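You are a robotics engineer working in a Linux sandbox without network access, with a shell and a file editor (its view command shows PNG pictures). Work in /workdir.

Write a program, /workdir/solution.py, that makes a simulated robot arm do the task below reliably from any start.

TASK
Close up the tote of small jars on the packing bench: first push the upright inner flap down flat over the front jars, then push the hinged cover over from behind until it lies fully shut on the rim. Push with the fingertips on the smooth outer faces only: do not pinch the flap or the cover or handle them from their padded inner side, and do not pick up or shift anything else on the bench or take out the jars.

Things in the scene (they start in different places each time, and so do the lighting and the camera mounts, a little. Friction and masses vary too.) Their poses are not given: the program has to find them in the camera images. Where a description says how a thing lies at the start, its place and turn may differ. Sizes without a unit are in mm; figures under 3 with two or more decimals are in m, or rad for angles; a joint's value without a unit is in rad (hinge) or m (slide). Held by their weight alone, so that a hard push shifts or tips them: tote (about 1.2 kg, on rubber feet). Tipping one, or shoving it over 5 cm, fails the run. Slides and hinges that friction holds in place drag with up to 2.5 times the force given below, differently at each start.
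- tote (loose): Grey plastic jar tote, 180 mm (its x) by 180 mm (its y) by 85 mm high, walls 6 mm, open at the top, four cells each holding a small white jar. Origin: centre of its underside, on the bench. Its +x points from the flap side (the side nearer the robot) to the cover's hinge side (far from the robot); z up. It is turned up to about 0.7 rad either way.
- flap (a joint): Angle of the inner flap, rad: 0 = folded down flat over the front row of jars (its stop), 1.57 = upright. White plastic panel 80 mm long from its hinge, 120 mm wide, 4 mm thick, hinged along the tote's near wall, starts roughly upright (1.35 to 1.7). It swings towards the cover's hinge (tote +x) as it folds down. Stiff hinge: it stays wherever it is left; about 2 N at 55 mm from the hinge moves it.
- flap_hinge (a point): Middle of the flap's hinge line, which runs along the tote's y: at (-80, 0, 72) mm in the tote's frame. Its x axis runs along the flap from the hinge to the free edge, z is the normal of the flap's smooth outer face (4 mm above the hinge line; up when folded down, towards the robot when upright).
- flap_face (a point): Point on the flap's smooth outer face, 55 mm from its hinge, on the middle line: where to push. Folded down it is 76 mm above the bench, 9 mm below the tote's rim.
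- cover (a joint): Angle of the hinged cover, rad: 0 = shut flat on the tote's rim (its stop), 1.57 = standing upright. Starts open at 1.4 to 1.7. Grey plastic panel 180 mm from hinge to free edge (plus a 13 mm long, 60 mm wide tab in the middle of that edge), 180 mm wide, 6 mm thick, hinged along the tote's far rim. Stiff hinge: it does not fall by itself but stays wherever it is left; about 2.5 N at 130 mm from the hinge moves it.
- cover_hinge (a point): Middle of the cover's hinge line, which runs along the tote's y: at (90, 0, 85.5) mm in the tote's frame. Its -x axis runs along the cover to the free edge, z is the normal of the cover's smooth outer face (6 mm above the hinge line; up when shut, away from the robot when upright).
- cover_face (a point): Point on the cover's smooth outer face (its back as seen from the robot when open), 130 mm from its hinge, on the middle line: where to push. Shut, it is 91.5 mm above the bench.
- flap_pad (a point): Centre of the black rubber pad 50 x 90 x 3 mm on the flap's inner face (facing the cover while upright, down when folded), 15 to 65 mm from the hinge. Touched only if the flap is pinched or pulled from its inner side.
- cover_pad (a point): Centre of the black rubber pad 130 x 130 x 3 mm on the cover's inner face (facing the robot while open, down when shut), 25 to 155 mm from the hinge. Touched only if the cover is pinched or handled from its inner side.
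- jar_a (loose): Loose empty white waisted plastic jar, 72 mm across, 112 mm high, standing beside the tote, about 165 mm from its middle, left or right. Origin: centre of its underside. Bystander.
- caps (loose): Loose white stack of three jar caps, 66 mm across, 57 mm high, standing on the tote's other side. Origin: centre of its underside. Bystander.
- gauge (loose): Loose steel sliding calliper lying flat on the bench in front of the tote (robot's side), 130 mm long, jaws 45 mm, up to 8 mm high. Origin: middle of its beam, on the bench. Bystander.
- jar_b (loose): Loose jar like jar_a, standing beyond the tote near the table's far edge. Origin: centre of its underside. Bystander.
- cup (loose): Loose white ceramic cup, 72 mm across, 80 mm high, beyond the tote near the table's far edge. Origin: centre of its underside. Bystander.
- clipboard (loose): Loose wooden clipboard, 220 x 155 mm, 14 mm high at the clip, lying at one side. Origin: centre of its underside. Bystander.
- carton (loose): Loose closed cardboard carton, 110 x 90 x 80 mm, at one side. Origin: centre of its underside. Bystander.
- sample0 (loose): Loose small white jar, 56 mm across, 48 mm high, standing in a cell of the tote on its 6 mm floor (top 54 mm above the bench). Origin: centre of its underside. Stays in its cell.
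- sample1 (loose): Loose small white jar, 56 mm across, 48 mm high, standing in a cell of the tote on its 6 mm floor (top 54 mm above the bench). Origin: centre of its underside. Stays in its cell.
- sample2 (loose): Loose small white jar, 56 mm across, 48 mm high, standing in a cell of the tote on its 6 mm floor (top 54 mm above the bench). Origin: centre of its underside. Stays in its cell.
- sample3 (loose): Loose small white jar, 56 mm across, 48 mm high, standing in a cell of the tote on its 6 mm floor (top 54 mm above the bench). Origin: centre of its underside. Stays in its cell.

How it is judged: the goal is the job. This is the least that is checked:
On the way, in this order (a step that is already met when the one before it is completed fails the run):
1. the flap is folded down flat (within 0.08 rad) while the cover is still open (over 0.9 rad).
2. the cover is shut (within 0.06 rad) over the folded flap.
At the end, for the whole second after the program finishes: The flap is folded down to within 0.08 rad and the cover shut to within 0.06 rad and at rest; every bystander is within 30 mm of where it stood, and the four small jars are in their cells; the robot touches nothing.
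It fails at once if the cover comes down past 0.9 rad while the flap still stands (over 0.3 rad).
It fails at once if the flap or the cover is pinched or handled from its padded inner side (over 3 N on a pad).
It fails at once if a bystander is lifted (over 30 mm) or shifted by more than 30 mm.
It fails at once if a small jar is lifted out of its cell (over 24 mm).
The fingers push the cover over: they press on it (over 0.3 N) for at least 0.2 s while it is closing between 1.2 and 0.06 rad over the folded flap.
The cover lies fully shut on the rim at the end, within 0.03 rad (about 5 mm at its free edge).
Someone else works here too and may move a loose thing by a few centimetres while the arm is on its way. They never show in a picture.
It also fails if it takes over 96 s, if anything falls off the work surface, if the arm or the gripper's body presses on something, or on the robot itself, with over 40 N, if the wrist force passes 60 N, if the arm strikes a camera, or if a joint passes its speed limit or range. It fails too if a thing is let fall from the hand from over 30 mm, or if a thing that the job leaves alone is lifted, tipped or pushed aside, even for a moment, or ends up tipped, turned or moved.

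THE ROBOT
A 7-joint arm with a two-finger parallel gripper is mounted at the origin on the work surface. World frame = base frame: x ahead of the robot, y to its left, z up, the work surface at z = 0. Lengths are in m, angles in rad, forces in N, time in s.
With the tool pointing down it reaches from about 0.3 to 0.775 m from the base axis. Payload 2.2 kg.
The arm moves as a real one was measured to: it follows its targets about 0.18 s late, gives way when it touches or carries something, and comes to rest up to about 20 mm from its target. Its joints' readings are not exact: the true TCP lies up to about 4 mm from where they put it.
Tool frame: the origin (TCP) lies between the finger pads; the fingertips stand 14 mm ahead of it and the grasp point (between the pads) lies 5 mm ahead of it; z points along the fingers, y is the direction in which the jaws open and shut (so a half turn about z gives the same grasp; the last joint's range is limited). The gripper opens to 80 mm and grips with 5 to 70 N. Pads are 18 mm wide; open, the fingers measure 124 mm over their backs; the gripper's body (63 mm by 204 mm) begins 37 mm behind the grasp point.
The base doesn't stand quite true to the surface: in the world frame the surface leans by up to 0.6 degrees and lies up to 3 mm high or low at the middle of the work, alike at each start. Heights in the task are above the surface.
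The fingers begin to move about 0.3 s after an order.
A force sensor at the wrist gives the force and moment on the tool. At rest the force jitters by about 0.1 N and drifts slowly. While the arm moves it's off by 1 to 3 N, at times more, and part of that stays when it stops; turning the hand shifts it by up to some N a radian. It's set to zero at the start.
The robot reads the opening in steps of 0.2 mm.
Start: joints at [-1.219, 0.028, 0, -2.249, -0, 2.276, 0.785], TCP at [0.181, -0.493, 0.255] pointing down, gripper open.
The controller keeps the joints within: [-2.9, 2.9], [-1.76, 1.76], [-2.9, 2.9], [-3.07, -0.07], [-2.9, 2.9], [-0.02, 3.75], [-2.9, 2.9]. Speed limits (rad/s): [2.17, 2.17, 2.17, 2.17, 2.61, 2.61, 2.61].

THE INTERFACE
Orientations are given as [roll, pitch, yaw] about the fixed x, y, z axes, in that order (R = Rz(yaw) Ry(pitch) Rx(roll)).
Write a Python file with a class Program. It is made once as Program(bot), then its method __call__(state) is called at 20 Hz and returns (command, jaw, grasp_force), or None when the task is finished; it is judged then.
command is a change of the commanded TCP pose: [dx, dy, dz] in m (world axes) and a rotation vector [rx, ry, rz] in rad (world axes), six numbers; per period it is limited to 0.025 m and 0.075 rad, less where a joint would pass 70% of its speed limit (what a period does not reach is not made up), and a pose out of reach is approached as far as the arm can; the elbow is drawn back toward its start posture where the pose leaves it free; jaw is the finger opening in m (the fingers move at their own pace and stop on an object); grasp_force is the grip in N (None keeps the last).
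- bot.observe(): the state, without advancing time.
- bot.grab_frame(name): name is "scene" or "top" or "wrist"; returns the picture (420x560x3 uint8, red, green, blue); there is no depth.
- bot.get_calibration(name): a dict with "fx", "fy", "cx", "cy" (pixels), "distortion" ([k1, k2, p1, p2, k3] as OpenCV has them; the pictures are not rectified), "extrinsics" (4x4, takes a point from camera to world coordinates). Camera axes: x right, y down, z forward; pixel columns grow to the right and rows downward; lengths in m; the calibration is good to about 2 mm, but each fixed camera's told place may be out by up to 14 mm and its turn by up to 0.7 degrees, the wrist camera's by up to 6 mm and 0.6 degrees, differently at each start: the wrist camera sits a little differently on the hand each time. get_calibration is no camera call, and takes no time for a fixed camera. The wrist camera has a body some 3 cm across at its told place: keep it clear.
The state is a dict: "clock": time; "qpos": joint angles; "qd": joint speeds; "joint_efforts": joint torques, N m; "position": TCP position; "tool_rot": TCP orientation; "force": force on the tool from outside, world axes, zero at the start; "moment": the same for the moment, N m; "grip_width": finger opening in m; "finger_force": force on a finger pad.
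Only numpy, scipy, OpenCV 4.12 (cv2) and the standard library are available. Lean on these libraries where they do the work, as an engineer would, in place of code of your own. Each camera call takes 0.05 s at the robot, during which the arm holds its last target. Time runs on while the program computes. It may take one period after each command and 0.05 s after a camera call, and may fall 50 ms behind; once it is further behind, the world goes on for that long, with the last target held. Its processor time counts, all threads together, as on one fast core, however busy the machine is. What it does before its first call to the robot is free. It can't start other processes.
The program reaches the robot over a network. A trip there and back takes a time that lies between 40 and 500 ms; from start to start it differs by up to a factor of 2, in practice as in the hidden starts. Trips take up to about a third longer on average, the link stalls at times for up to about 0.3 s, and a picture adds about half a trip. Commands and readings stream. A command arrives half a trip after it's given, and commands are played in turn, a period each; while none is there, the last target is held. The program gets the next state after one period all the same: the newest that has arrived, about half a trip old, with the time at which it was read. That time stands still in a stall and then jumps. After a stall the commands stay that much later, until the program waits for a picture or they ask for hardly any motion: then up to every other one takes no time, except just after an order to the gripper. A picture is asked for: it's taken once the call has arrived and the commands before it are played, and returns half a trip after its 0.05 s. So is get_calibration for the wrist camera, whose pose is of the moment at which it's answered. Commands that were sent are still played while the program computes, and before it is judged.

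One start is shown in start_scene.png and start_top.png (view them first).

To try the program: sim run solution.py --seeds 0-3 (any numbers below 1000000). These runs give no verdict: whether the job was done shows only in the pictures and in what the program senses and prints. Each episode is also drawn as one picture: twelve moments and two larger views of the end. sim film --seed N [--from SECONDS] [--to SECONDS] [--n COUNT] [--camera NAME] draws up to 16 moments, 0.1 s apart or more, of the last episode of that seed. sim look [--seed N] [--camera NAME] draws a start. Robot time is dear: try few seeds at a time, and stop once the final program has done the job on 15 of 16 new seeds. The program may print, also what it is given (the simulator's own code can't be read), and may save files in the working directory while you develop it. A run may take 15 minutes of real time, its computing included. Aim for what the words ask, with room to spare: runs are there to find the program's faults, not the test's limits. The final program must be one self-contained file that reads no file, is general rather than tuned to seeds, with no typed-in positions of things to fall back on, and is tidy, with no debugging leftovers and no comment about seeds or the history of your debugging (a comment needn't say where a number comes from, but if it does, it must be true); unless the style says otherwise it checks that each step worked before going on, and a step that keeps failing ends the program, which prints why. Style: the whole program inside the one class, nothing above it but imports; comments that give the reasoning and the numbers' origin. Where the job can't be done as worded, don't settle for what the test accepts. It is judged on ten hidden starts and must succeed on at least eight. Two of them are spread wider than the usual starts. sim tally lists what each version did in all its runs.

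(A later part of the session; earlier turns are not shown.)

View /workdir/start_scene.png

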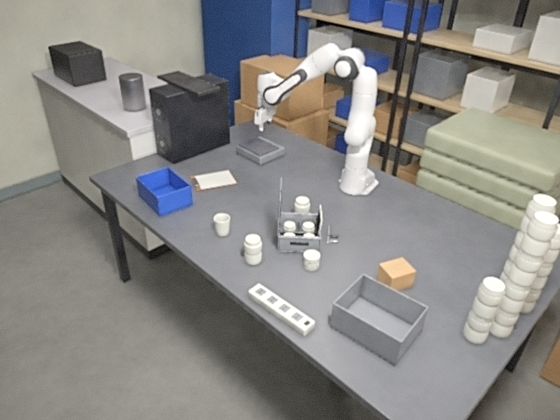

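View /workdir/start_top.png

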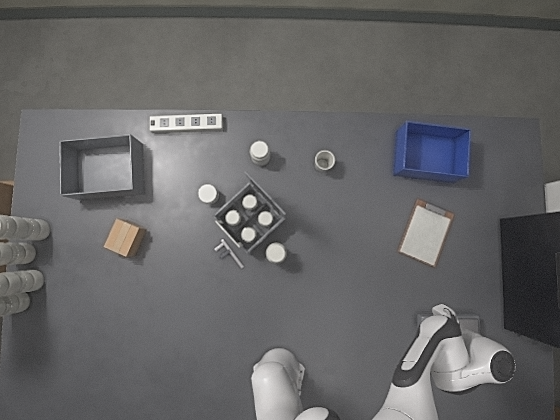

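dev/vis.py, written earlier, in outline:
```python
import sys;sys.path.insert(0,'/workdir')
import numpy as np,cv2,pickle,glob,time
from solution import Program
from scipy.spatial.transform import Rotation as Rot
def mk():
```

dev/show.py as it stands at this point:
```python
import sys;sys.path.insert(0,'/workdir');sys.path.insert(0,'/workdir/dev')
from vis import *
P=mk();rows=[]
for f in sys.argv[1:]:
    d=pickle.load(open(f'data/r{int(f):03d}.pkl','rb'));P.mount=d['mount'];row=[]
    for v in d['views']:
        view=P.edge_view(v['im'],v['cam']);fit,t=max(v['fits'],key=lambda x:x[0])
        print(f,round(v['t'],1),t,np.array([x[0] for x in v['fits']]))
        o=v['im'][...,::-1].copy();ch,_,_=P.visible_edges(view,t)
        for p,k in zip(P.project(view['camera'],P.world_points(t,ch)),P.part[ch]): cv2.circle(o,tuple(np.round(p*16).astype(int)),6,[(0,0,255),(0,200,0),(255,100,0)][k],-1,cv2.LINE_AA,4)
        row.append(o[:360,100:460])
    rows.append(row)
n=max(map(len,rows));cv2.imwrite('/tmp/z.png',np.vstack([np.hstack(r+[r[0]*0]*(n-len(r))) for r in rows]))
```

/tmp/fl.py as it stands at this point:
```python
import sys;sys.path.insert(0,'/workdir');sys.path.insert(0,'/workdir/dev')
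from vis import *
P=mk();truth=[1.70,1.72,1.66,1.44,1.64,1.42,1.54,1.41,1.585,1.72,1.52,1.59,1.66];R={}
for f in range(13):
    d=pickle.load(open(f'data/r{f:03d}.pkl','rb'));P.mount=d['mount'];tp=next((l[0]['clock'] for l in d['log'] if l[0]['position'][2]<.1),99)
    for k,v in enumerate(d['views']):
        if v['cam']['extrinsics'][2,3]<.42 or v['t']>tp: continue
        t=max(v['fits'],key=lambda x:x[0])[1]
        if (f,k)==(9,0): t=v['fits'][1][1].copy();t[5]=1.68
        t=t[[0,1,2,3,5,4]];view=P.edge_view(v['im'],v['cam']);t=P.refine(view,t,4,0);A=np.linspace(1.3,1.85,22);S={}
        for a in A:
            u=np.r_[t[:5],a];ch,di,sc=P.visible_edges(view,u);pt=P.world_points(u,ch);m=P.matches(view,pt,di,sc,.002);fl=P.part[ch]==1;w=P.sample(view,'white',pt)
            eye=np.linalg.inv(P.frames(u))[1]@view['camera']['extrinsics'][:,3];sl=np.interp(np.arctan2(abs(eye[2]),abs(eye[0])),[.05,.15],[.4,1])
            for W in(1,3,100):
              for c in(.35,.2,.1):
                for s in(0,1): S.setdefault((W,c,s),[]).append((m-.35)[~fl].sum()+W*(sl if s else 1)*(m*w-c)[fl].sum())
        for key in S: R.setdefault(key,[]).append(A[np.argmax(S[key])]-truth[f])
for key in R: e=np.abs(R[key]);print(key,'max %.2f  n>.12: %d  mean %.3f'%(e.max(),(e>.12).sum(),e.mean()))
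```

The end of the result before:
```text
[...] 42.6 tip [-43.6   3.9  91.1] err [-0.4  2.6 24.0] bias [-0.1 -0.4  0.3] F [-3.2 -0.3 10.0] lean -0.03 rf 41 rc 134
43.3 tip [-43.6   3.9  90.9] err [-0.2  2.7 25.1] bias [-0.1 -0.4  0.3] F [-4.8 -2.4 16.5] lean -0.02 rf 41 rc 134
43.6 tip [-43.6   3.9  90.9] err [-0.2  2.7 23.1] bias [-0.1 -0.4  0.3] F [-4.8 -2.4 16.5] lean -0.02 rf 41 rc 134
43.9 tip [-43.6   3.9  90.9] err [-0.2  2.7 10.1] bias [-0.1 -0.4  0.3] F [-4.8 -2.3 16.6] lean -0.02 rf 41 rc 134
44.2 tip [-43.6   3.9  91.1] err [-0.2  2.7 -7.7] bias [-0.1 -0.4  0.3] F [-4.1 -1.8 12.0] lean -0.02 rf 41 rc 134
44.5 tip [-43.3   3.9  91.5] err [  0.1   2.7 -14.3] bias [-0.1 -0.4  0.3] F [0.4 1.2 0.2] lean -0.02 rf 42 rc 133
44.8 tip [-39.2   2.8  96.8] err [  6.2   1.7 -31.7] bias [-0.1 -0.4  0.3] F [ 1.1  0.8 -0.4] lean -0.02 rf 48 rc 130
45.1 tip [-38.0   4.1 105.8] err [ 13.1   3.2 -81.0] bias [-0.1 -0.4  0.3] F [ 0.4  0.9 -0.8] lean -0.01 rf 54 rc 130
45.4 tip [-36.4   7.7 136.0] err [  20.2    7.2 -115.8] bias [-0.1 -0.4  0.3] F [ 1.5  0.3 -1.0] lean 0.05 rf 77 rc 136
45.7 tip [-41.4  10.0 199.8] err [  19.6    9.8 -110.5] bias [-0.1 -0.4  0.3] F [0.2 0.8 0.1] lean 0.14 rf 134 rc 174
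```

```bash
cd /workdir; awk 'length>105{print FILENAME": "FNR}' solution.py; md5sum solution.py; sim run solution.py --seeds 2000-2007 | grep -v drawn
```

```text
1628d9bd9e1761ed4aa9cb5dfcb93b0a  solution.py
seed 2000: ran (42.91 s, 2.12 s of it while the program computed)
  peaks (forces smoothed over 0.04 s; joint_speed as a share of its limit): {'wrist_N': 16.51, 'joint_speed': 0.62}
  printed:
      6.1 s: tote at (0.541, 0.168) turned 0.22, flap 1.67, cover 1.52, fit 0.73
     18.0 s: flap stopped -1.9 mm from its shut height, under 14.4 N
     21.7 s: tote at (0.542, 0.168) turned 0.22, flap 0.00, cover 1.52, fit 0.77
     37.1 s: cover stopped -0.0 mm from its shut height, under 13.5 N
     41.1 s: tote at (0.541, 0.168) turned 0.22, flap 0.00, cover 0.01, fit 0.86
    Done: the flap is down and the cover is shut.
seed 2001: ran (56.03 s, 3.37 s of it while the program computed)
  peaks (forces smoothed over 0.04 s; joint_speed as a share of its limit): {'wrist_N': 19.12, 'joint_speed': 0.33}
  printed:
      5.9 s: tote at (0.536, -0.137) turned 0.77, flap 1.60, cover 1.40, fit 0.78
     11.6 s: tote at (0.524, -0.147) turned 0.76, flap 1.28, cover 1.43, fit 0.71
     18.1 s: tote at (0.524, -0.145) turned 0.76, flap 1.42, cover 1.43, fit 0.73
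     30.4 s: flap stopped -1.0 mm from its shut height, under 17.3 N
     34.5 s: tote at (0.524, -0.145) turned 0.76, flap 0.00, cover 1.43, fit 0.78
     50.0 s: cover stopped +0.4 mm from its shut height, under 14.7 N
     54.1 s: tote at (0.525, -0.147) turned 0.76, flap 0.00, cover -0.01, fit 0.90
    Done: the flap is down and the cover is shut.
seed 2002: ran (45.51 s, 2.0 s of it while the program computed)
  peaks (forces smoothed over 0.04 s; joint_speed as a share of its limit): {'wrist_N': 16.44, 'joint_speed': 0.58}
  printed:
      7.0 s: tote at (0.606, 0.137) turned -0.58, flap 1.46, cover 1.64, fit 0.77
     18.7 s: flap stopped -1.4 mm from its shut height, under 12.3 N
     22.8 s: tote at (0.608, 0.137) turned -0.58, flap 0.00, cover 1.65, fit 0.81
     39.5 s: cover stopped +0.2 mm from its shut height, under 15.3 N
     43.7 s: tote at (0.606, 0.137) turned -0.58, flap 0.00, cover -0.01, fit 0.87
    Done: the flap is down and the cover is shut.
seed 2003: ran (43.31 s, 2.23 s of it while the program computed)
  peaks (forces smoothed over 0.04 s; joint_speed as a share of its limit): {'wrist_N': 16.61, 'joint_speed': 0.42}
  printed:
      6.8 s: tote at (0.482, 0.143) turned 0.87, flap 1.44, cover 1.59, fit 0.79
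     18.9 s: flap stopped -1.6 mm from its shut height, under 15.8 N
     22.6 s: tote at (0.484, 0.143) turned 0.87, flap 0.00, cover 1.56, fit 0.80
     37.5 s: cover stopped -0.5 mm from its shut height, under 15.3 N
     41.5 s: tote at (0.484, 0.143) turned 0.87, flap 0.00, cover -0.02, fit 0.79
    Done: the flap is down and the cover is shut.
seed 2004: ran (46.32 s, 2.05 s of it while the program computed)
  peaks (forces smoothed over 0.04 s; joint_speed as a share of its limit): {'wrist_N': 16.49, 'joint_speed': 0.6}
  printed:
      6.9 s: tote at (0.626, -0.065) turned 0.50, flap 1.42, cover 1.53, fit 0.74
     18.7 s: flap stopped +0.1 mm from its shut height, under 12.8 N
     22.6 s: tote at (0.628, -0.063) turned 0.50, flap 0.00, cover 1.50, fit 0.80
     39.3 s: cover stopped +0.9 mm from its shut height, under 15.5 N
     44.5 s: tote at (0.627, -0.065) turned 0.50, flap 0.00, cover -0.02, fit 0.90
    Done: the flap is down and the cover is shut.
seed 2005: ran (43.53 s, 2.08 s of it while the program computed)
  peaks (forces smoothed over 0.04 s; joint_speed as a share of its limit): {'wrist_N': 16.29, 'joint_speed': 0.51}
  printed:
      6.2 s: tote at (0.561, 0.085) turned 0.64, flap 1.69, cover 1.52, fit 0.75
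     18.1 s: flap stopped -0.5 mm from its shut height, under 15.3 N
     23.1 s: tote at (0.561, 0.085) turned 0.64, flap 0.00, cover 1.51, fit 0.77
     37.8 s: cover stopped +0.1 mm from its shut height, under 13.9 N
     41.7 s: tote at (0.561, 0.084) turned 0.63, flap 0.00, cover -0.02, fit 0.87
    Done: the flap is down and the cover is shut.
seed 2006: ran (43.01 s, 1.98 s of it while the program computed)
  peaks (forces smoothed over 0.04 s; joint_speed as a share of its limit): {'wrist_N': 20.04, 'joint_speed': 0.5}
  printed:
      5.7 s: tote at (0.544, -0.016) turned -0.24, flap 1.34, cover 1.47, fit 0.76
     18.0 s: flap stopped -1.8 mm from its shut height, under 15.3 N
     22.9 s: tote at (0.546, -0.017) turned -0.24, flap 0.00, cover 1.46, fit 0.81
     37.3 s: cover stopped +0.4 mm from its shut height, under 12.5 N
     41.1 s: tote at (0.544, -0.017) turned -0.24, flap 0.00, cover -0.01, fit 0.87
    Done: the flap is down and the cover is shut.
seed 2007: ran (42.34 s, 2.06 s of it while the program computed)
  peaks (forces smoothed over 0.04 s; joint_speed as a share of its limit): {'wrist_N': 18.43, 'joint_speed': 0.6}
  printed:
      6.2 s: tote at (0.622, 0.008) turned 0.46, flap 1.49, cover 1.41, fit 0.75
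     17.4 s: flap stopped -0.0 mm from its shut height, under 13.1 N
     21.2 s: tote at (0.622, 0.009) turned 0.45, flap 0.00, cover 1.42, fit 0.83
     36.5 s: cover stopped +0.6 mm from its shut height, under 16.9 N
     40.5 s: tote at (0.621, 0.007) turned 0.45, flap 0.00, cover -0.01, fit 0.92
    Done: the flap is down and the cover is shut.
8 run
```

```bash
cd /workdir; sim run solution.py --seeds 2008-2015 | grep -v drawn; python3 - <<'E'
import cv2,numpy as np,glob
T=[]
for s in range(2000,2016):
    im=cv2.imread(glob.glob(f'pics/film_*_{s}.png')[0]);w=im[675:1125,:600];top=im[675:1125,600:]
    st=None
    T.append(cv2.putText(cv2.resize(w,(480,360)),str(s),(380,20),0,.7,(0,255,255),2))
cv2.imwrite('/tmp/z.png',np.vstack([np.hstack(T[i*4:i*4+4]) for i in range(4)]))
E
```

View /tmp/z.png

```text
seed 2008: ran (50.03 s, 2.94 s of it while the program computed)
  peaks (forces smoothed over 0.04 s; joint_speed as a share of its limit): {'wrist_N': 17.93, 'joint_speed': 0.35}
  printed:
      6.7 s: tote at (0.547, -0.010) turned -1.04, flap 1.72, cover 1.38, fit 0.77
     12.2 s: tote at (0.554, -0.005) turned -1.04, flap 1.84, cover 1.36, fit 0.73
     24.8 s: flap stopped -1.0 mm from its shut height, under 15.4 N
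     28.9 s: tote at (0.554, -0.003) turned -1.04, flap 0.00, cover 1.36, fit 0.76
     44.1 s: cover stopped +0.2 mm from its shut height, under 17.0 N
     48.1 s: tote at (0.553, -0.004) turned -1.04, flap 0.00, cover -0.03, fit 0.89
    Done: the flap is down and the cover is shut.
seed 2009: ran (43.58 s, 2.15 s of it while the program computed)
  peaks (forces smoothed over 0.04 s; joint_speed as a share of its limit): {'wrist_N': 16.57, 'joint_speed': 0.49}
  printed:
      6.2 s: tote at (0.580, 0.003) turned -0.41, flap 1.73, cover 1.41, fit 0.77
     18.4 s: flap stopped -1.7 mm from its shut height, under 15.4 N
     22.2 s: tote at (0.582, 0.004) turned -0.41, flap 0.00, cover 1.41, fit 0.81
     37.6 s: cover stopped +0.4 mm from its shut height, under 14.3 N
     41.7 s: tote at (0.580, 0.003) turned -0.41, flap 0.00, cover -0.02, fit 0.87
    Done: the flap is down and the cover is shut.
seed 2010: ran (42.5 s, 2.0 s of it while the program computed)
  peaks (forces smoothed over 0.04 s; joint_speed as a share of its limit): {'wrist_N': 18.11, 'joint_speed': 0.47}
  printed:
      5.9 s: tote at (0.545, -0.008) turned -0.52, flap 1.63, cover 1.53, fit 0.75
     17.5 s: flap stopped -2.1 mm from its shut height, under 13.3 N
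     21.4 s: tote at (0.547, -0.008) turned -0.52, flap 0.00, cover 1.51, fit 0.76
     36.6 s: cover stopped +0.3 mm from its shut height, under 16.7 N
     40.7 s: tote at (0.546, -0.008) turned -0.52, flap 0.00, cover -0.02, fit 0.86
    Done: the flap is down and the cover is shut.
seed 2011: ran (44.63 s, 2.02 s of it while the program computed)
  peaks (forces smoothed over 0.04 s; joint_speed as a share of its limit): {'wrist_N': 17.48, 'joint_speed': 0.65}
  printed:
      5.6 s: tote at (0.559, -0.189) turned -0.43, flap 1.49, cover 1.63, fit 0.77
     18.1 s: flap stopped -1.0 mm from its shut height, under 16.0 N
     22.3 s: tote at (0.558, -0.190) turned -0.42, flap 0.00, cover 1.63, fit 0.76
     38.2 s: cover stopped +0.9 mm from its shut height, under 16.0 N
     42.7 s: tote at (0.558, -0.189) turned -0.43, flap 0.00, cover 0.00, fit 0.86
    Done: the flap is down and the cover is shut.
seed 2012: ran (42.37 s, 2.15 s of it while the program computed)
  peaks (forces smoothed over 0.04 s; joint_speed as a share of its limit): {'wrist_N': 17.54, 'joint_speed': 0.7}
  printed:
      4.8 s: tote at (0.489, -0.169) turned -0.57, flap 1.72, cover 1.55, fit 0.78
     16.9 s: flap stopped -2.3 mm from its shut height, under 13.3 N
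     20.8 s: tote at (0.491, -0.167) turned -0.57, flap 0.00, cover 1.55, fit 0.79
     36.3 s: cover stopped +0.4 mm from its shut height, under 15.9 N
     40.5 s: tote at (0.489, -0.169) turned -0.57, flap 0.00, cover -0.01, fit 0.87
    Done: the flap is down and the cover is shut.
seed 2013: ran (48.48 s, 2.7 s of it while the program computed)
  peaks (forces smoothed over 0.04 s; joint_speed as a share of its limit): {'wrist_N': 16.83, 'joint_speed': 0.31}
  printed:
      5.9 s: tote at (0.525, -0.039) turned 0.95, flap 1.41, cover 1.41, fit 0.73
     11.5 s: tote at (0.519, -0.038) turned 0.95, flap 1.40, cover 1.43, fit 0.72
     23.5 s: flap stopped -1.2 mm from its shut height, under 14.8 N
     27.5 s: tote at (0.520, -0.037) turned 0.95, flap 0.00, cover 1.43, fit 0.75
     42.7 s: cover stopped +0.2 mm from its shut height, under 16.0 N
     46.6 s: tote at (0.520, -0.038) turned 0.95, flap 0.00, cover -0.00, fit 0.81
    Done: the flap is down and the cover is shut.
seed 2014: ran (43.52 s, 1.97 s of it while the program computed)
  peaks (forces smoothed over 0.04 s; joint_speed as a share of its limit): {'wrist_N': 20.22, 'joint_speed': 0.7}
  printed:
      5.6 s: tote at (0.506, 0.039) turned -0.01, flap 1.60, cover 1.51, fit 0.73
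     17.4 s: flap stopped -2.6 mm from its shut height, under 12.6 N
     22.2 s: tote at (0.506, 0.043) turned -0.01, flap 0.00, cover 1.51, fit 0.81
     37.6 s: cover stopped -0.3 mm from its shut height, under 18.3 N
     41.7 s: tote at (0.506, 0.040) turned -0.02, flap 0.00, cover -0.03, fit 0.91
    Done: the flap is down and the cover is shut.
seed 2015: ran (43.1 s, 2.02 s of it while the program computed)
  peaks (forces smoothed over 0.04 s; joint_speed as a share of its limit): {'wrist_N': 17.81, 'joint_speed': 0.45}
  printed:
      5.8 s: tote at (0.524, -0.159) turned 0.28, flap 1.68, cover 1.55, fit 0.75
     18.4 s: flap stopped -0.2 mm from its shut height, under 16.0 N
     22.3 s: tote at (0.524, -0.158) turned 0.28, flap 0.00, cover 1.53, fit 0.76
     37.2 s: cover stopped +0.4 mm from its shut height, under 14.4 N
     41.2 s: tote at (0.525, -0.159) turned 0.28, flap 0.00, cover 0.02, fit 0.87
    Done: the flap is down and the cover is shut.
8 run
```

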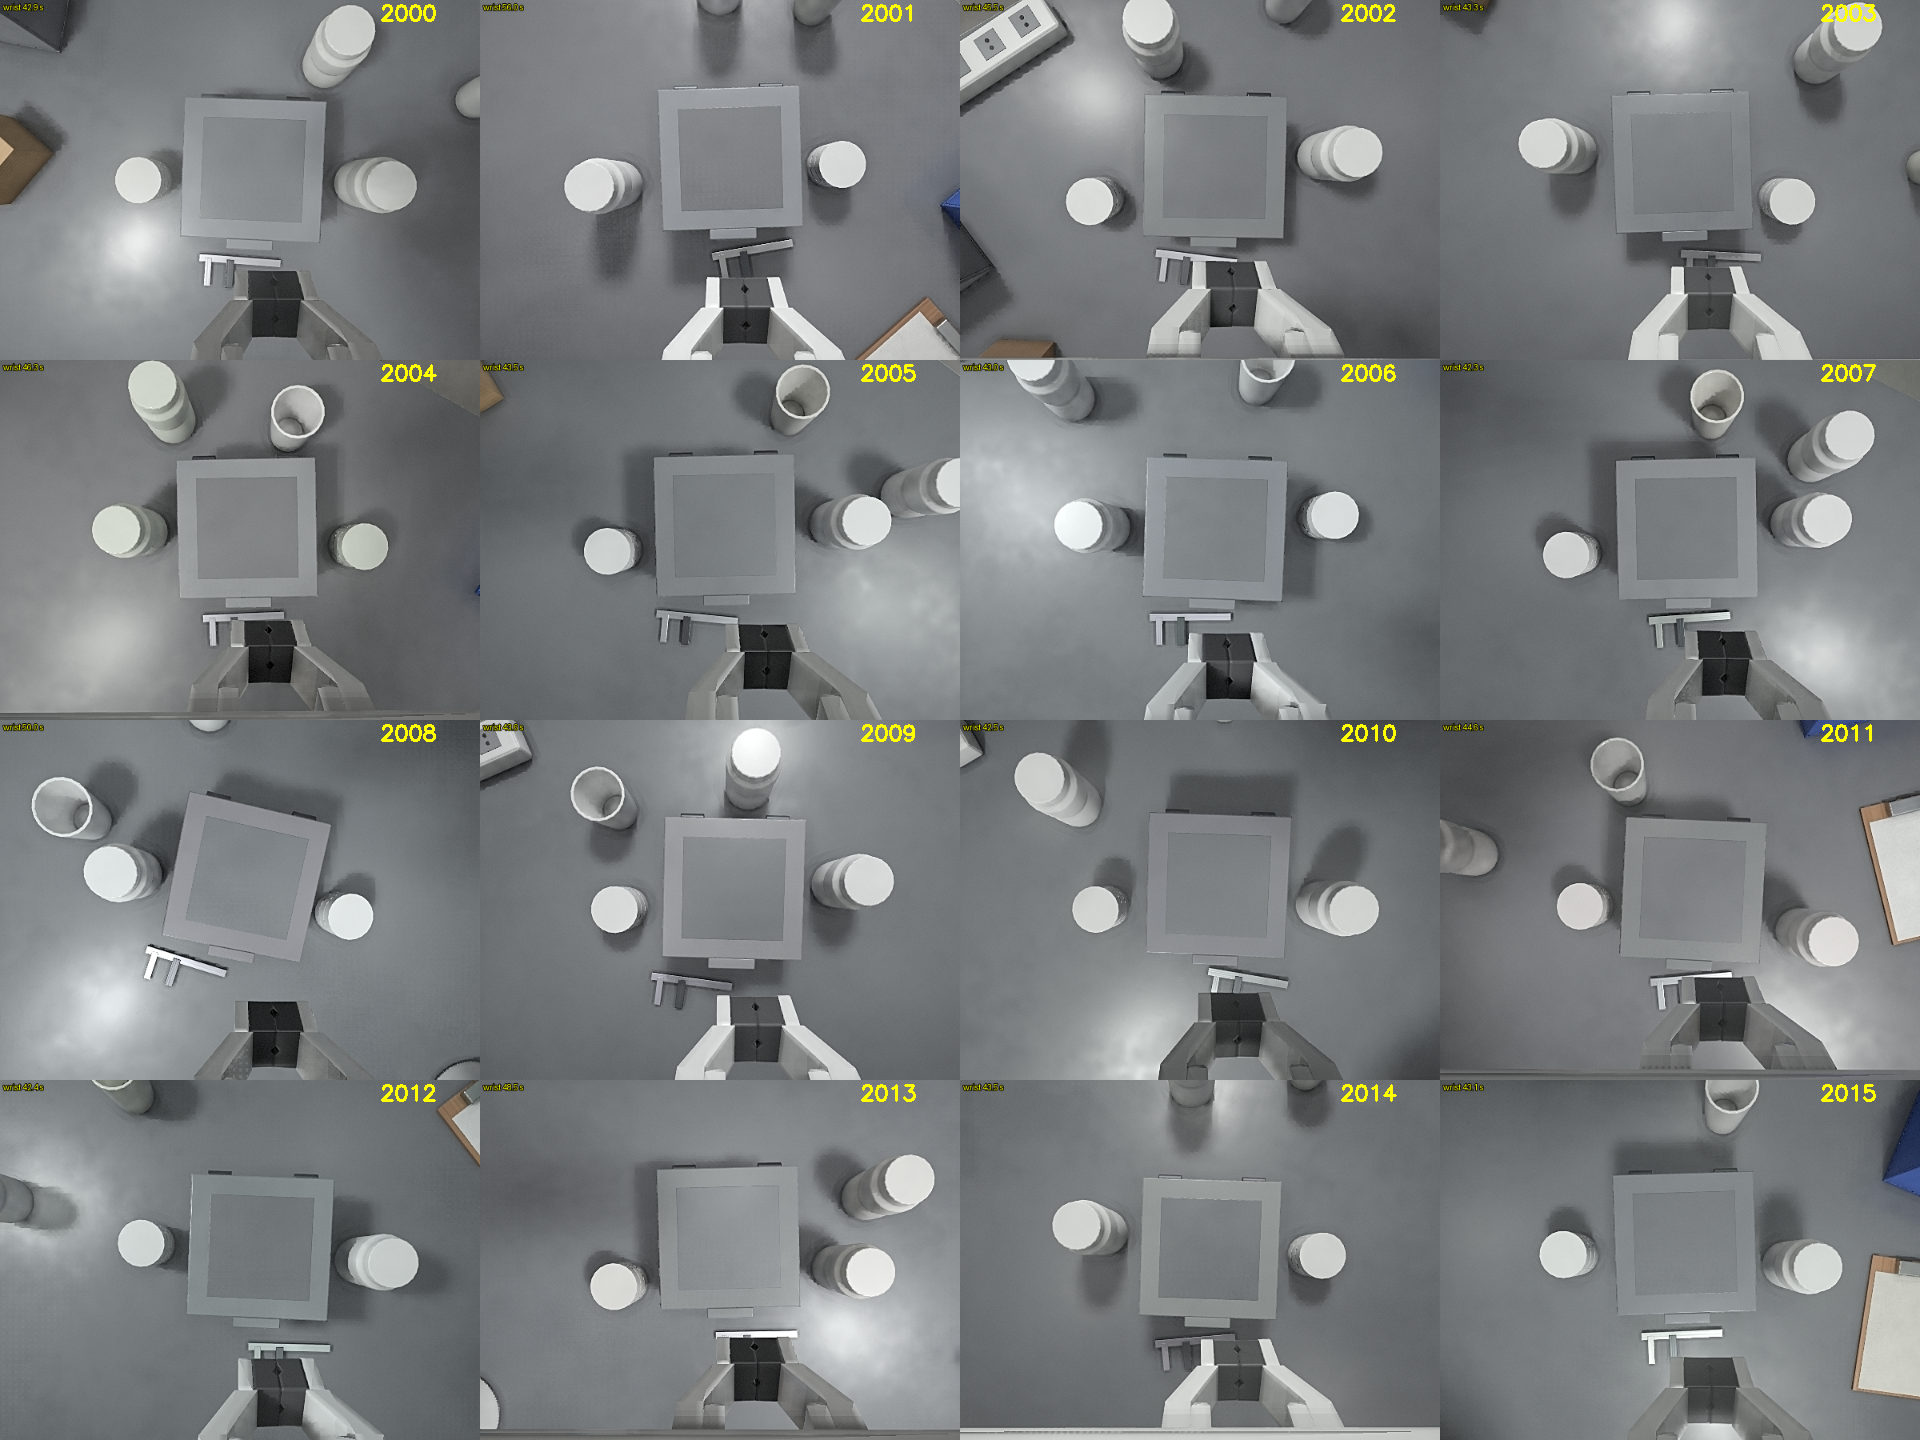

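```bash
cd /workdir; for s in $(seq 2000 2015); do f=$(sim look --seed $s --camera top | awk '{print $2}'); mv $f /tmp/looks/$s.png; done
python3 - <<'E'
import cv2,numpy as np,glob,pickle,sys
sys.path.insert(0,'dev');from vis import *
T=[]
for s in range(2000,2016):
    e=cv2.resize(cv2.imread(glob.glob(f'pics/film_*_{s}.png')[0])[675:1125,600:],(560,420),interpolation=cv2.INTER_AREA);a=cv2.imread(f'/tmp/looks/{s}.png')
    g=lambda x:cv2.cvtColor(x,cv2.COLOR_BGR2GRAY)
    T.append(cv2.resize(np.dstack([g(e),g(e),g(a)])[100:320,90:480],None,fx=1.25,fy=1.25))
cv2.imwrite('/tmp/z.png',np.vstack([np.hstack(T[i*4:i*4+4]) for i in range(4)]))
P=mk()
for f in (3,5,6,8,13,14):
    d=pickle.load(open(f'data/r{f:03d}.pkl','rb'));L=d['log'];tp=next(l[0]['clock'] for l in L if l[0]['position'][2]<.1)
    v=[v for v in d['views'] if v['t']>tp][0];t=v['fits'][0][1].copy()
    if f<13:t=t[[0,1,2,3,5,4]]
    t[2]=0;inv=np.linalg.inv(P.frames(t)[2]);m=1;hb=1;ci=np.linalg.inv(P.frames(t)[0])
    for l in L:
        P.state=l[0];M=P.tool_matrix()
        if l[0]['clock']<v['t']+8 and (l[0]['clock']<v['t'] or l[0]['position'][2]>.262):
            c=(inv@M@d['mount'])[:3,3];m=min(m,np.linalg.norm(c-np.clip(c,[0,-.09,-.003],[.193,.09,.006])))
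        B=np.array([[x,y,-.032,1] for x in(-.0315,.0315) for y in(-.102,.102)])@M.T;hb=min(hb,B[:,2].min())
    print(f,'cover %.2f camera centre to cover %.0f mm; lowest hand-body corner %.0f mm'%(t[4],m*1000,hb*1000))
E
sim tally | tail -30; md5sum solution.py; sed -n 1,100p solution.py
```

View /tmp/z.png

```text
3 cover 1.44 camera centre to cover 44 mm; lowest hand-body corner 108 mm
5 cover 1.41 camera centre to cover 33 mm; lowest hand-body corner 108 mm
6 cover 1.44 camera centre to cover 46 mm; lowest hand-body corner 107 mm
8 cover 1.59 camera centre to cover 69 mm; lowest hand-body corner 109 mm
13 cover 1.69 camera centre to cover 87 mm; lowest hand-body corner 108 mm
14 cover 1.56 camera centre to cover 75 mm; lowest hand-body corner 107 mm
version 1, dev/probe0.py: 1 runs, on seeds 0; peak wrist force 0 N, highest fall 0 mm, largest shift of a thing to be left alone 0 mm
version 2, dev/probe1.py: 3 runs, on seeds 3-4,10; peak wrist force 2 N, highest fall 0 mm, largest shift of a thing to be left alone 0 mm
version 3, dev/logged.py: 2 runs, on seeds 0,14; peak wrist force 19 N, highest fall 0 mm, largest shift of a thing to be left alone 0 mm
version 4, dev/logged.py: 4 runs, on seeds 10,25,28,30; peak wrist force 23 N, highest fall 0 mm, largest shift of a thing to be left alone 0 mm
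version 5, dev/inj_move.py: 1 runs, on seeds 196; peak wrist force 16 N, highest fall 0 mm, largest shift of a thing to be left alone 0 mm
version 6, dev/inj_abort.py: 1 runs, on seeds 142; peak wrist force 17 N, highest fall 0 mm, largest shift of a thing to be left alone 0 mm
version 7, dev/logged.py: 1 runs, on seeds 128; peak wrist force 18 N, highest fall 0 mm, largest shift of a thing to be left alone 0 mm
version 8, solution.py: 8 runs, on seeds 1000-1007; peak wrist force 18 N, highest fall 0 mm, largest shift of a thing to be left alone 0 mm
version 9, dev/short.py: 4 runs, on seeds 1000,1003,1005-1006; peak wrist force 2 N, highest fall 0 mm, largest shift of a thing to be left alone 0 mm
version 10, dev/short.py: 4 runs, on seeds 1000,1003,1005-1006; peak wrist force 18 N, highest fall 0 mm, largest shift of a thing to be left alone 0 mm
version 11, dev/logged.py: 2 runs, on seeds 1003,1006; peak wrist force 18 N, highest fall 0 mm, largest shift of a thing to be left alone 0 mm
version 12, solution.py as it stands: 16 runs, on seeds 2000-2015; peak wrist force 20 N, highest fall 0 mm, largest shift of a thing to be left alone 0 mm
1628d9bd9e1761ed4aa9cb5dfcb93b0a  solution.py
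import itertools
from collections import namedtuple

import cv2
import numpy as np
from scipy.ndimage import map_coordinates
from scipy.optimize import minimize
from scipy.spatial.transform import Rotation, Slerp


class Program:
    """Folds the tote's flap down, then pushes its cover shut, with closed fingertips.

    The top camera finds the four jar lids. From then on the wrist camera fits a
    wire model of the tote (place, turn, flap angle, cover angle) just before and
    after each push. A push follows the panel's arc about its hinge and ends by
    feeling for the stop. Lengths are in m, angles in rad, forces in N, times in s.
    """

    class Failure(Exception):
        """A step did not work; the message says why."""

    # An estimate of the tote is a vector with these entries. Z only takes up the
    # camera's error of depth: the arm reckons with the bench at z = 0, good to 3 mm.
    X, Y, Z, YAW, COVER, FLAP = range(6)

    # The two panels, sized as the task gives them. part: its frame in the model below.
    # index: its angle's entry in an estimate. hinge: in the tote's frame. side: which
    # way along the tote's x the shut panel lies from its hinge. length: to the free
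    # edge (for the cover, that of its tab).
    # first, last: how far from the hinge the fingertips push, upright and shut (the
    # task names 55 and 130 mm). Sliding towards the hinge makes their friction hold the
    # tote down against the push that would tip or shift it. The cover is met high up
    # because the hand's body, 46 mm behind the fingertips, must pass over the tab.
    # lean_open, lean_shut: the hand's lean (positive: fingertips ahead of the hand
    # along the tote's x). It makes the tips meet the face before the fingers' sides
    # do, and over the flap it keeps the wrist camera some 30 mm off the open cover.
    Panel = namedtuple("Panel", "name part index hinge side length thickness "
                                "first last lean_open lean_shut")
    FLAP_PANEL = Panel("flap", 1, FLAP, (-0.080, 0, 0.072), 1, 0.080, 0.004,
                       0.065, 0.051, 0.30, 0.38)
    COVER_PANEL = Panel("cover", 2, COVER, (0.090, 0, 0.0855), -1, 0.193, 0.006,
                        0.171, 0.130, -0.35, 0.0)

    # Solid parts as (frame, low corner, high corner) in mm, from the task. Frame 0
    # is the tote's; 1 and 2 are the flap's and cover's, with x from the hinge to the
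    # free edge and z out of the smooth face.
    SOLIDS = [(0, (-90, -90, 0), (-84, 90, 85)), (0, (84, -90, 0), (90, 90, 85)),
              (0, (-90, -90, 0), (90, -84, 85)), (0, (-90, 84, 0), (90, 90, 85)),
              (0, (-90, -90, 0), (90, 90, 6)),
              (1, (0, -60, 0), (80, 60, 4)), (1, (15, -45, -3), (65, 45, 0)),
              (2, (0, -90, 0), (180, 90, 6)), (2, (180, -30, 0), (193, 30, 6)),
              (2, (25, -65, -3), (155, 65, 0))]
    # Level rectangles (frame, x from, x to, half width, z) in mm whose sides show as
    # edges: rim, floor and foot of the tote, then the panels' faces and pads. The last
    # is a square that pictures show on the cover's smooth face, opposite its pad.
    OUTLINES = [(0, -90, 90, 90, 85), (0, -84, 84, 84, 85), (0, -84, 84, 84, 6),
                (0, -90, 90, 90, 0), (1, 0, 80, 60, 0), (1, 0, 80, 60, 4),
                (1, 15, 65, 45, -3), (2, 0, 180, 90, 0), (2, 0, 180, 90, 6),
                (2, 180, 193, 30, 6), (2, 25, 155, 65, -3), (2, 25, 155, 65, 6)]
    LID_HEIGHT = 0.054      # the small jars' tops
    LID_OFFSET = 0.041      # lids from the tote's middle lines, measured in pictures

    DIRECTIONS = 12         # edge directions told apart
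    # Share of the model's edges found in sample pictures: 0.3 to 0.5 by chance, 0.65
    # or more for a true fit.
    CHANCE, MIN_FIT = 0.35, 0.55
    # From above, the shut cover's angle shows to some 0.04 rad; the felt stop is finer.
    LOOKS_SHUT = 0.08
    # Lower than this, the cover hides the jars and is in the wrist camera's way.
    COVER_OPEN = 1.25

    PERIOD = 0.05
    TIP = 0.014             # fingertips ahead of the TCP
    TIP_HALF = 0.009        # half the pads' width
    # Distance from shoulder to wrist that keeps the elbow 0.15 rad from its folded
    # limit and 0.4 rad from straight (link lengths of the Franka arm, as pictured).
    WRIST_RANGE = (0.25, 0.705)
    LOOK_LEAN = 0.38        # the wrist camera's tilt on the hand: it then looks down
    # The fingertips come down this far from a face: the errors of the wrist camera
    # (6 mm) and of following a path (about 5 mm), and room to spare.
    GAP = 0.018
    STOP_RISE = 8.0         # more than the stiffest hinge takes (2.5 x 2.5 N)
    PUSH_LIMIT = 22.0       # well over any hinge's drag, far under the wrist's 60 N
    # Speeds in m/s. At the last, a second's delay on the link presses only some 7 N more.
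    FAST, SLOW, PUSH, FEEL = 0.22, 0.07, 0.05, 0.009
    LAST_TRY = 68.0         # a push with its checks takes about 25 s of the 96 s

    def __init__(self, bot):
        self.bot = bot
        self.build_model()
        self.state = bot.observe()
        # The pose wanted, and what is added to it to make up for the arm's sag.
        self.position, self.rotation = self.measured_pose()
        self.bias = np.zeros(3)
        self.camera = bot.get_calibration("wrist")
        self.mount = np.linalg.inv(self.tool_matrix()) @ self.camera["extrinsics"]
        self.tote = None
        self.steps = self.job()
```

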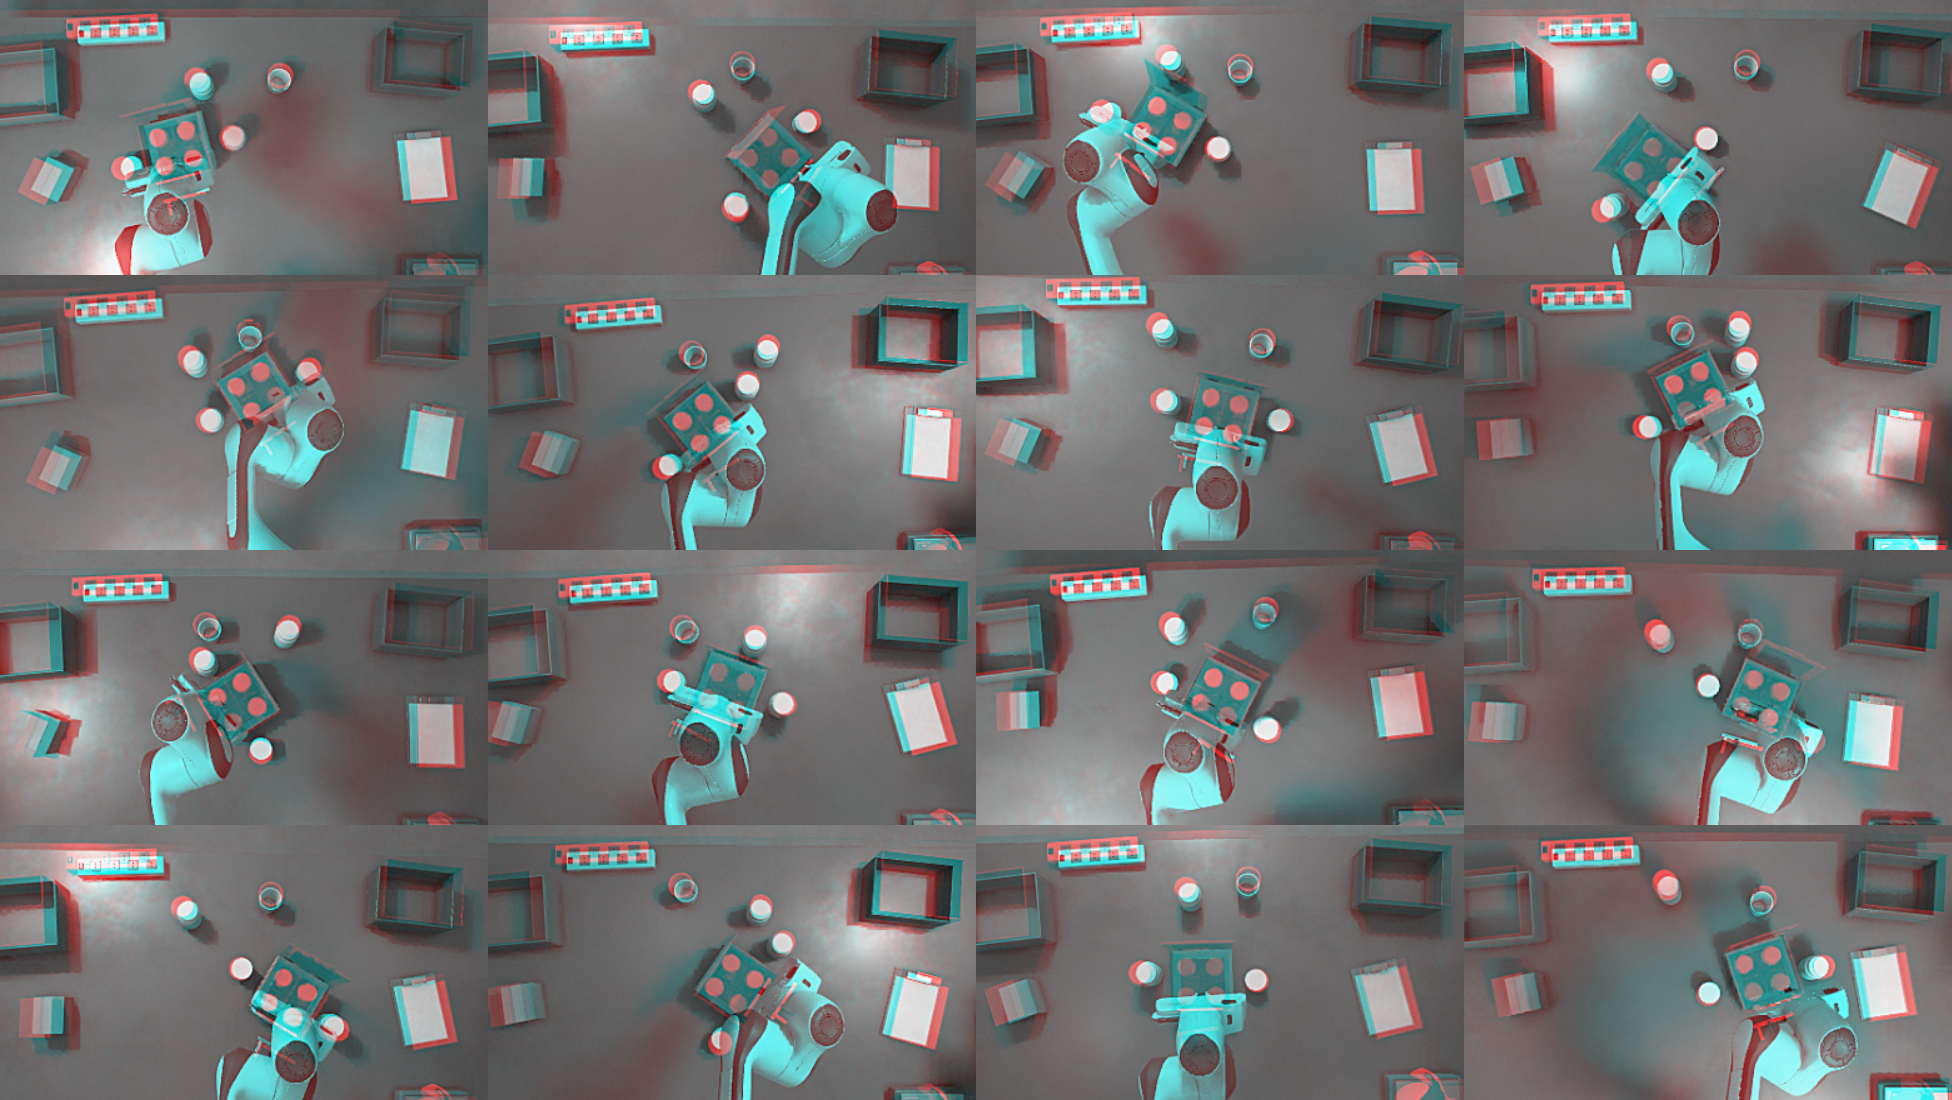

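```bash
cd /workdir; python3 - <<'E'
import numpy as np,pickle,sys
sys.path.insert(0,'dev');from vis import *
P=mk()
for f in (5,13,14):
    d=pickle.load(open(f'data/r{f:03d}.pkl','rb'));L=d['log'];tp=next(l[0]['clock'] for l in L if l[0]['position'][2]<.1)
    k=[i for i,v in enumerate(d['views']) if v['t']>tp][0];t=d['views'][k]['fits'][0][1].copy();end=d['views'][k+1]['t']
    if f<13:t=t[[0,1,2,3,5,4]]
    for a in (t[4],1.4,1.3):
        t[2]=0;t[4]=a;inv=np.linalg.inv(P.frames(t)[2]);R=[]
        for l in L:
            if l[0]['clock']<end-(0 if f==5 and a>1.401 else 3.5):
                P.state=l[0];c=(inv@P.tool_matrix()@d['mount'])[:3,3];R.append((np.linalg.norm(c-np.clip(c,[0,-.09,-.003],[.193,.09,.006])),l[0]['clock'],l[0]['position'][2]))
        print(f,'cover %.2f: min %.0f mm at t=%.1f (flap pressed %.1f) tcp z %.2f'%(a,min(R)[0]*1000,min(R)[1],tp,min(R)[2]))
E
grep -n -i -E "seed|debug|TODO|open\(" solution.py
```

```text
5 cover 1.41: min 33 mm at t=16.8 (flap pressed 12.5) tcp z 0.17
5 cover 1.40: min 31 mm at t=16.8 (flap pressed 12.5) tcp z 0.17
5 cover 1.30: min 12 mm at t=16.8 (flap pressed 12.5) tcp z 0.17
13 cover 1.69: min 87 mm at t=18.6 (flap pressed 15.3) tcp z 0.09
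13 cover 1.40: min 43 mm at t=19.6 (flap pressed 15.3) tcp z 0.17
13 cover 1.30: min 23 mm at t=19.6 (flap pressed 15.3) tcp z 0.17
14 cover 1.56: min 75 mm at t=25.6 (flap pressed 21.0) tcp z 0.14
14 cover 1.40: min 47 mm at t=25.9 (flap pressed 21.0) tcp z 0.17
14 cover 1.30: min 28 mm at t=25.9 (flap pressed 21.0) tcp z 0.16
```

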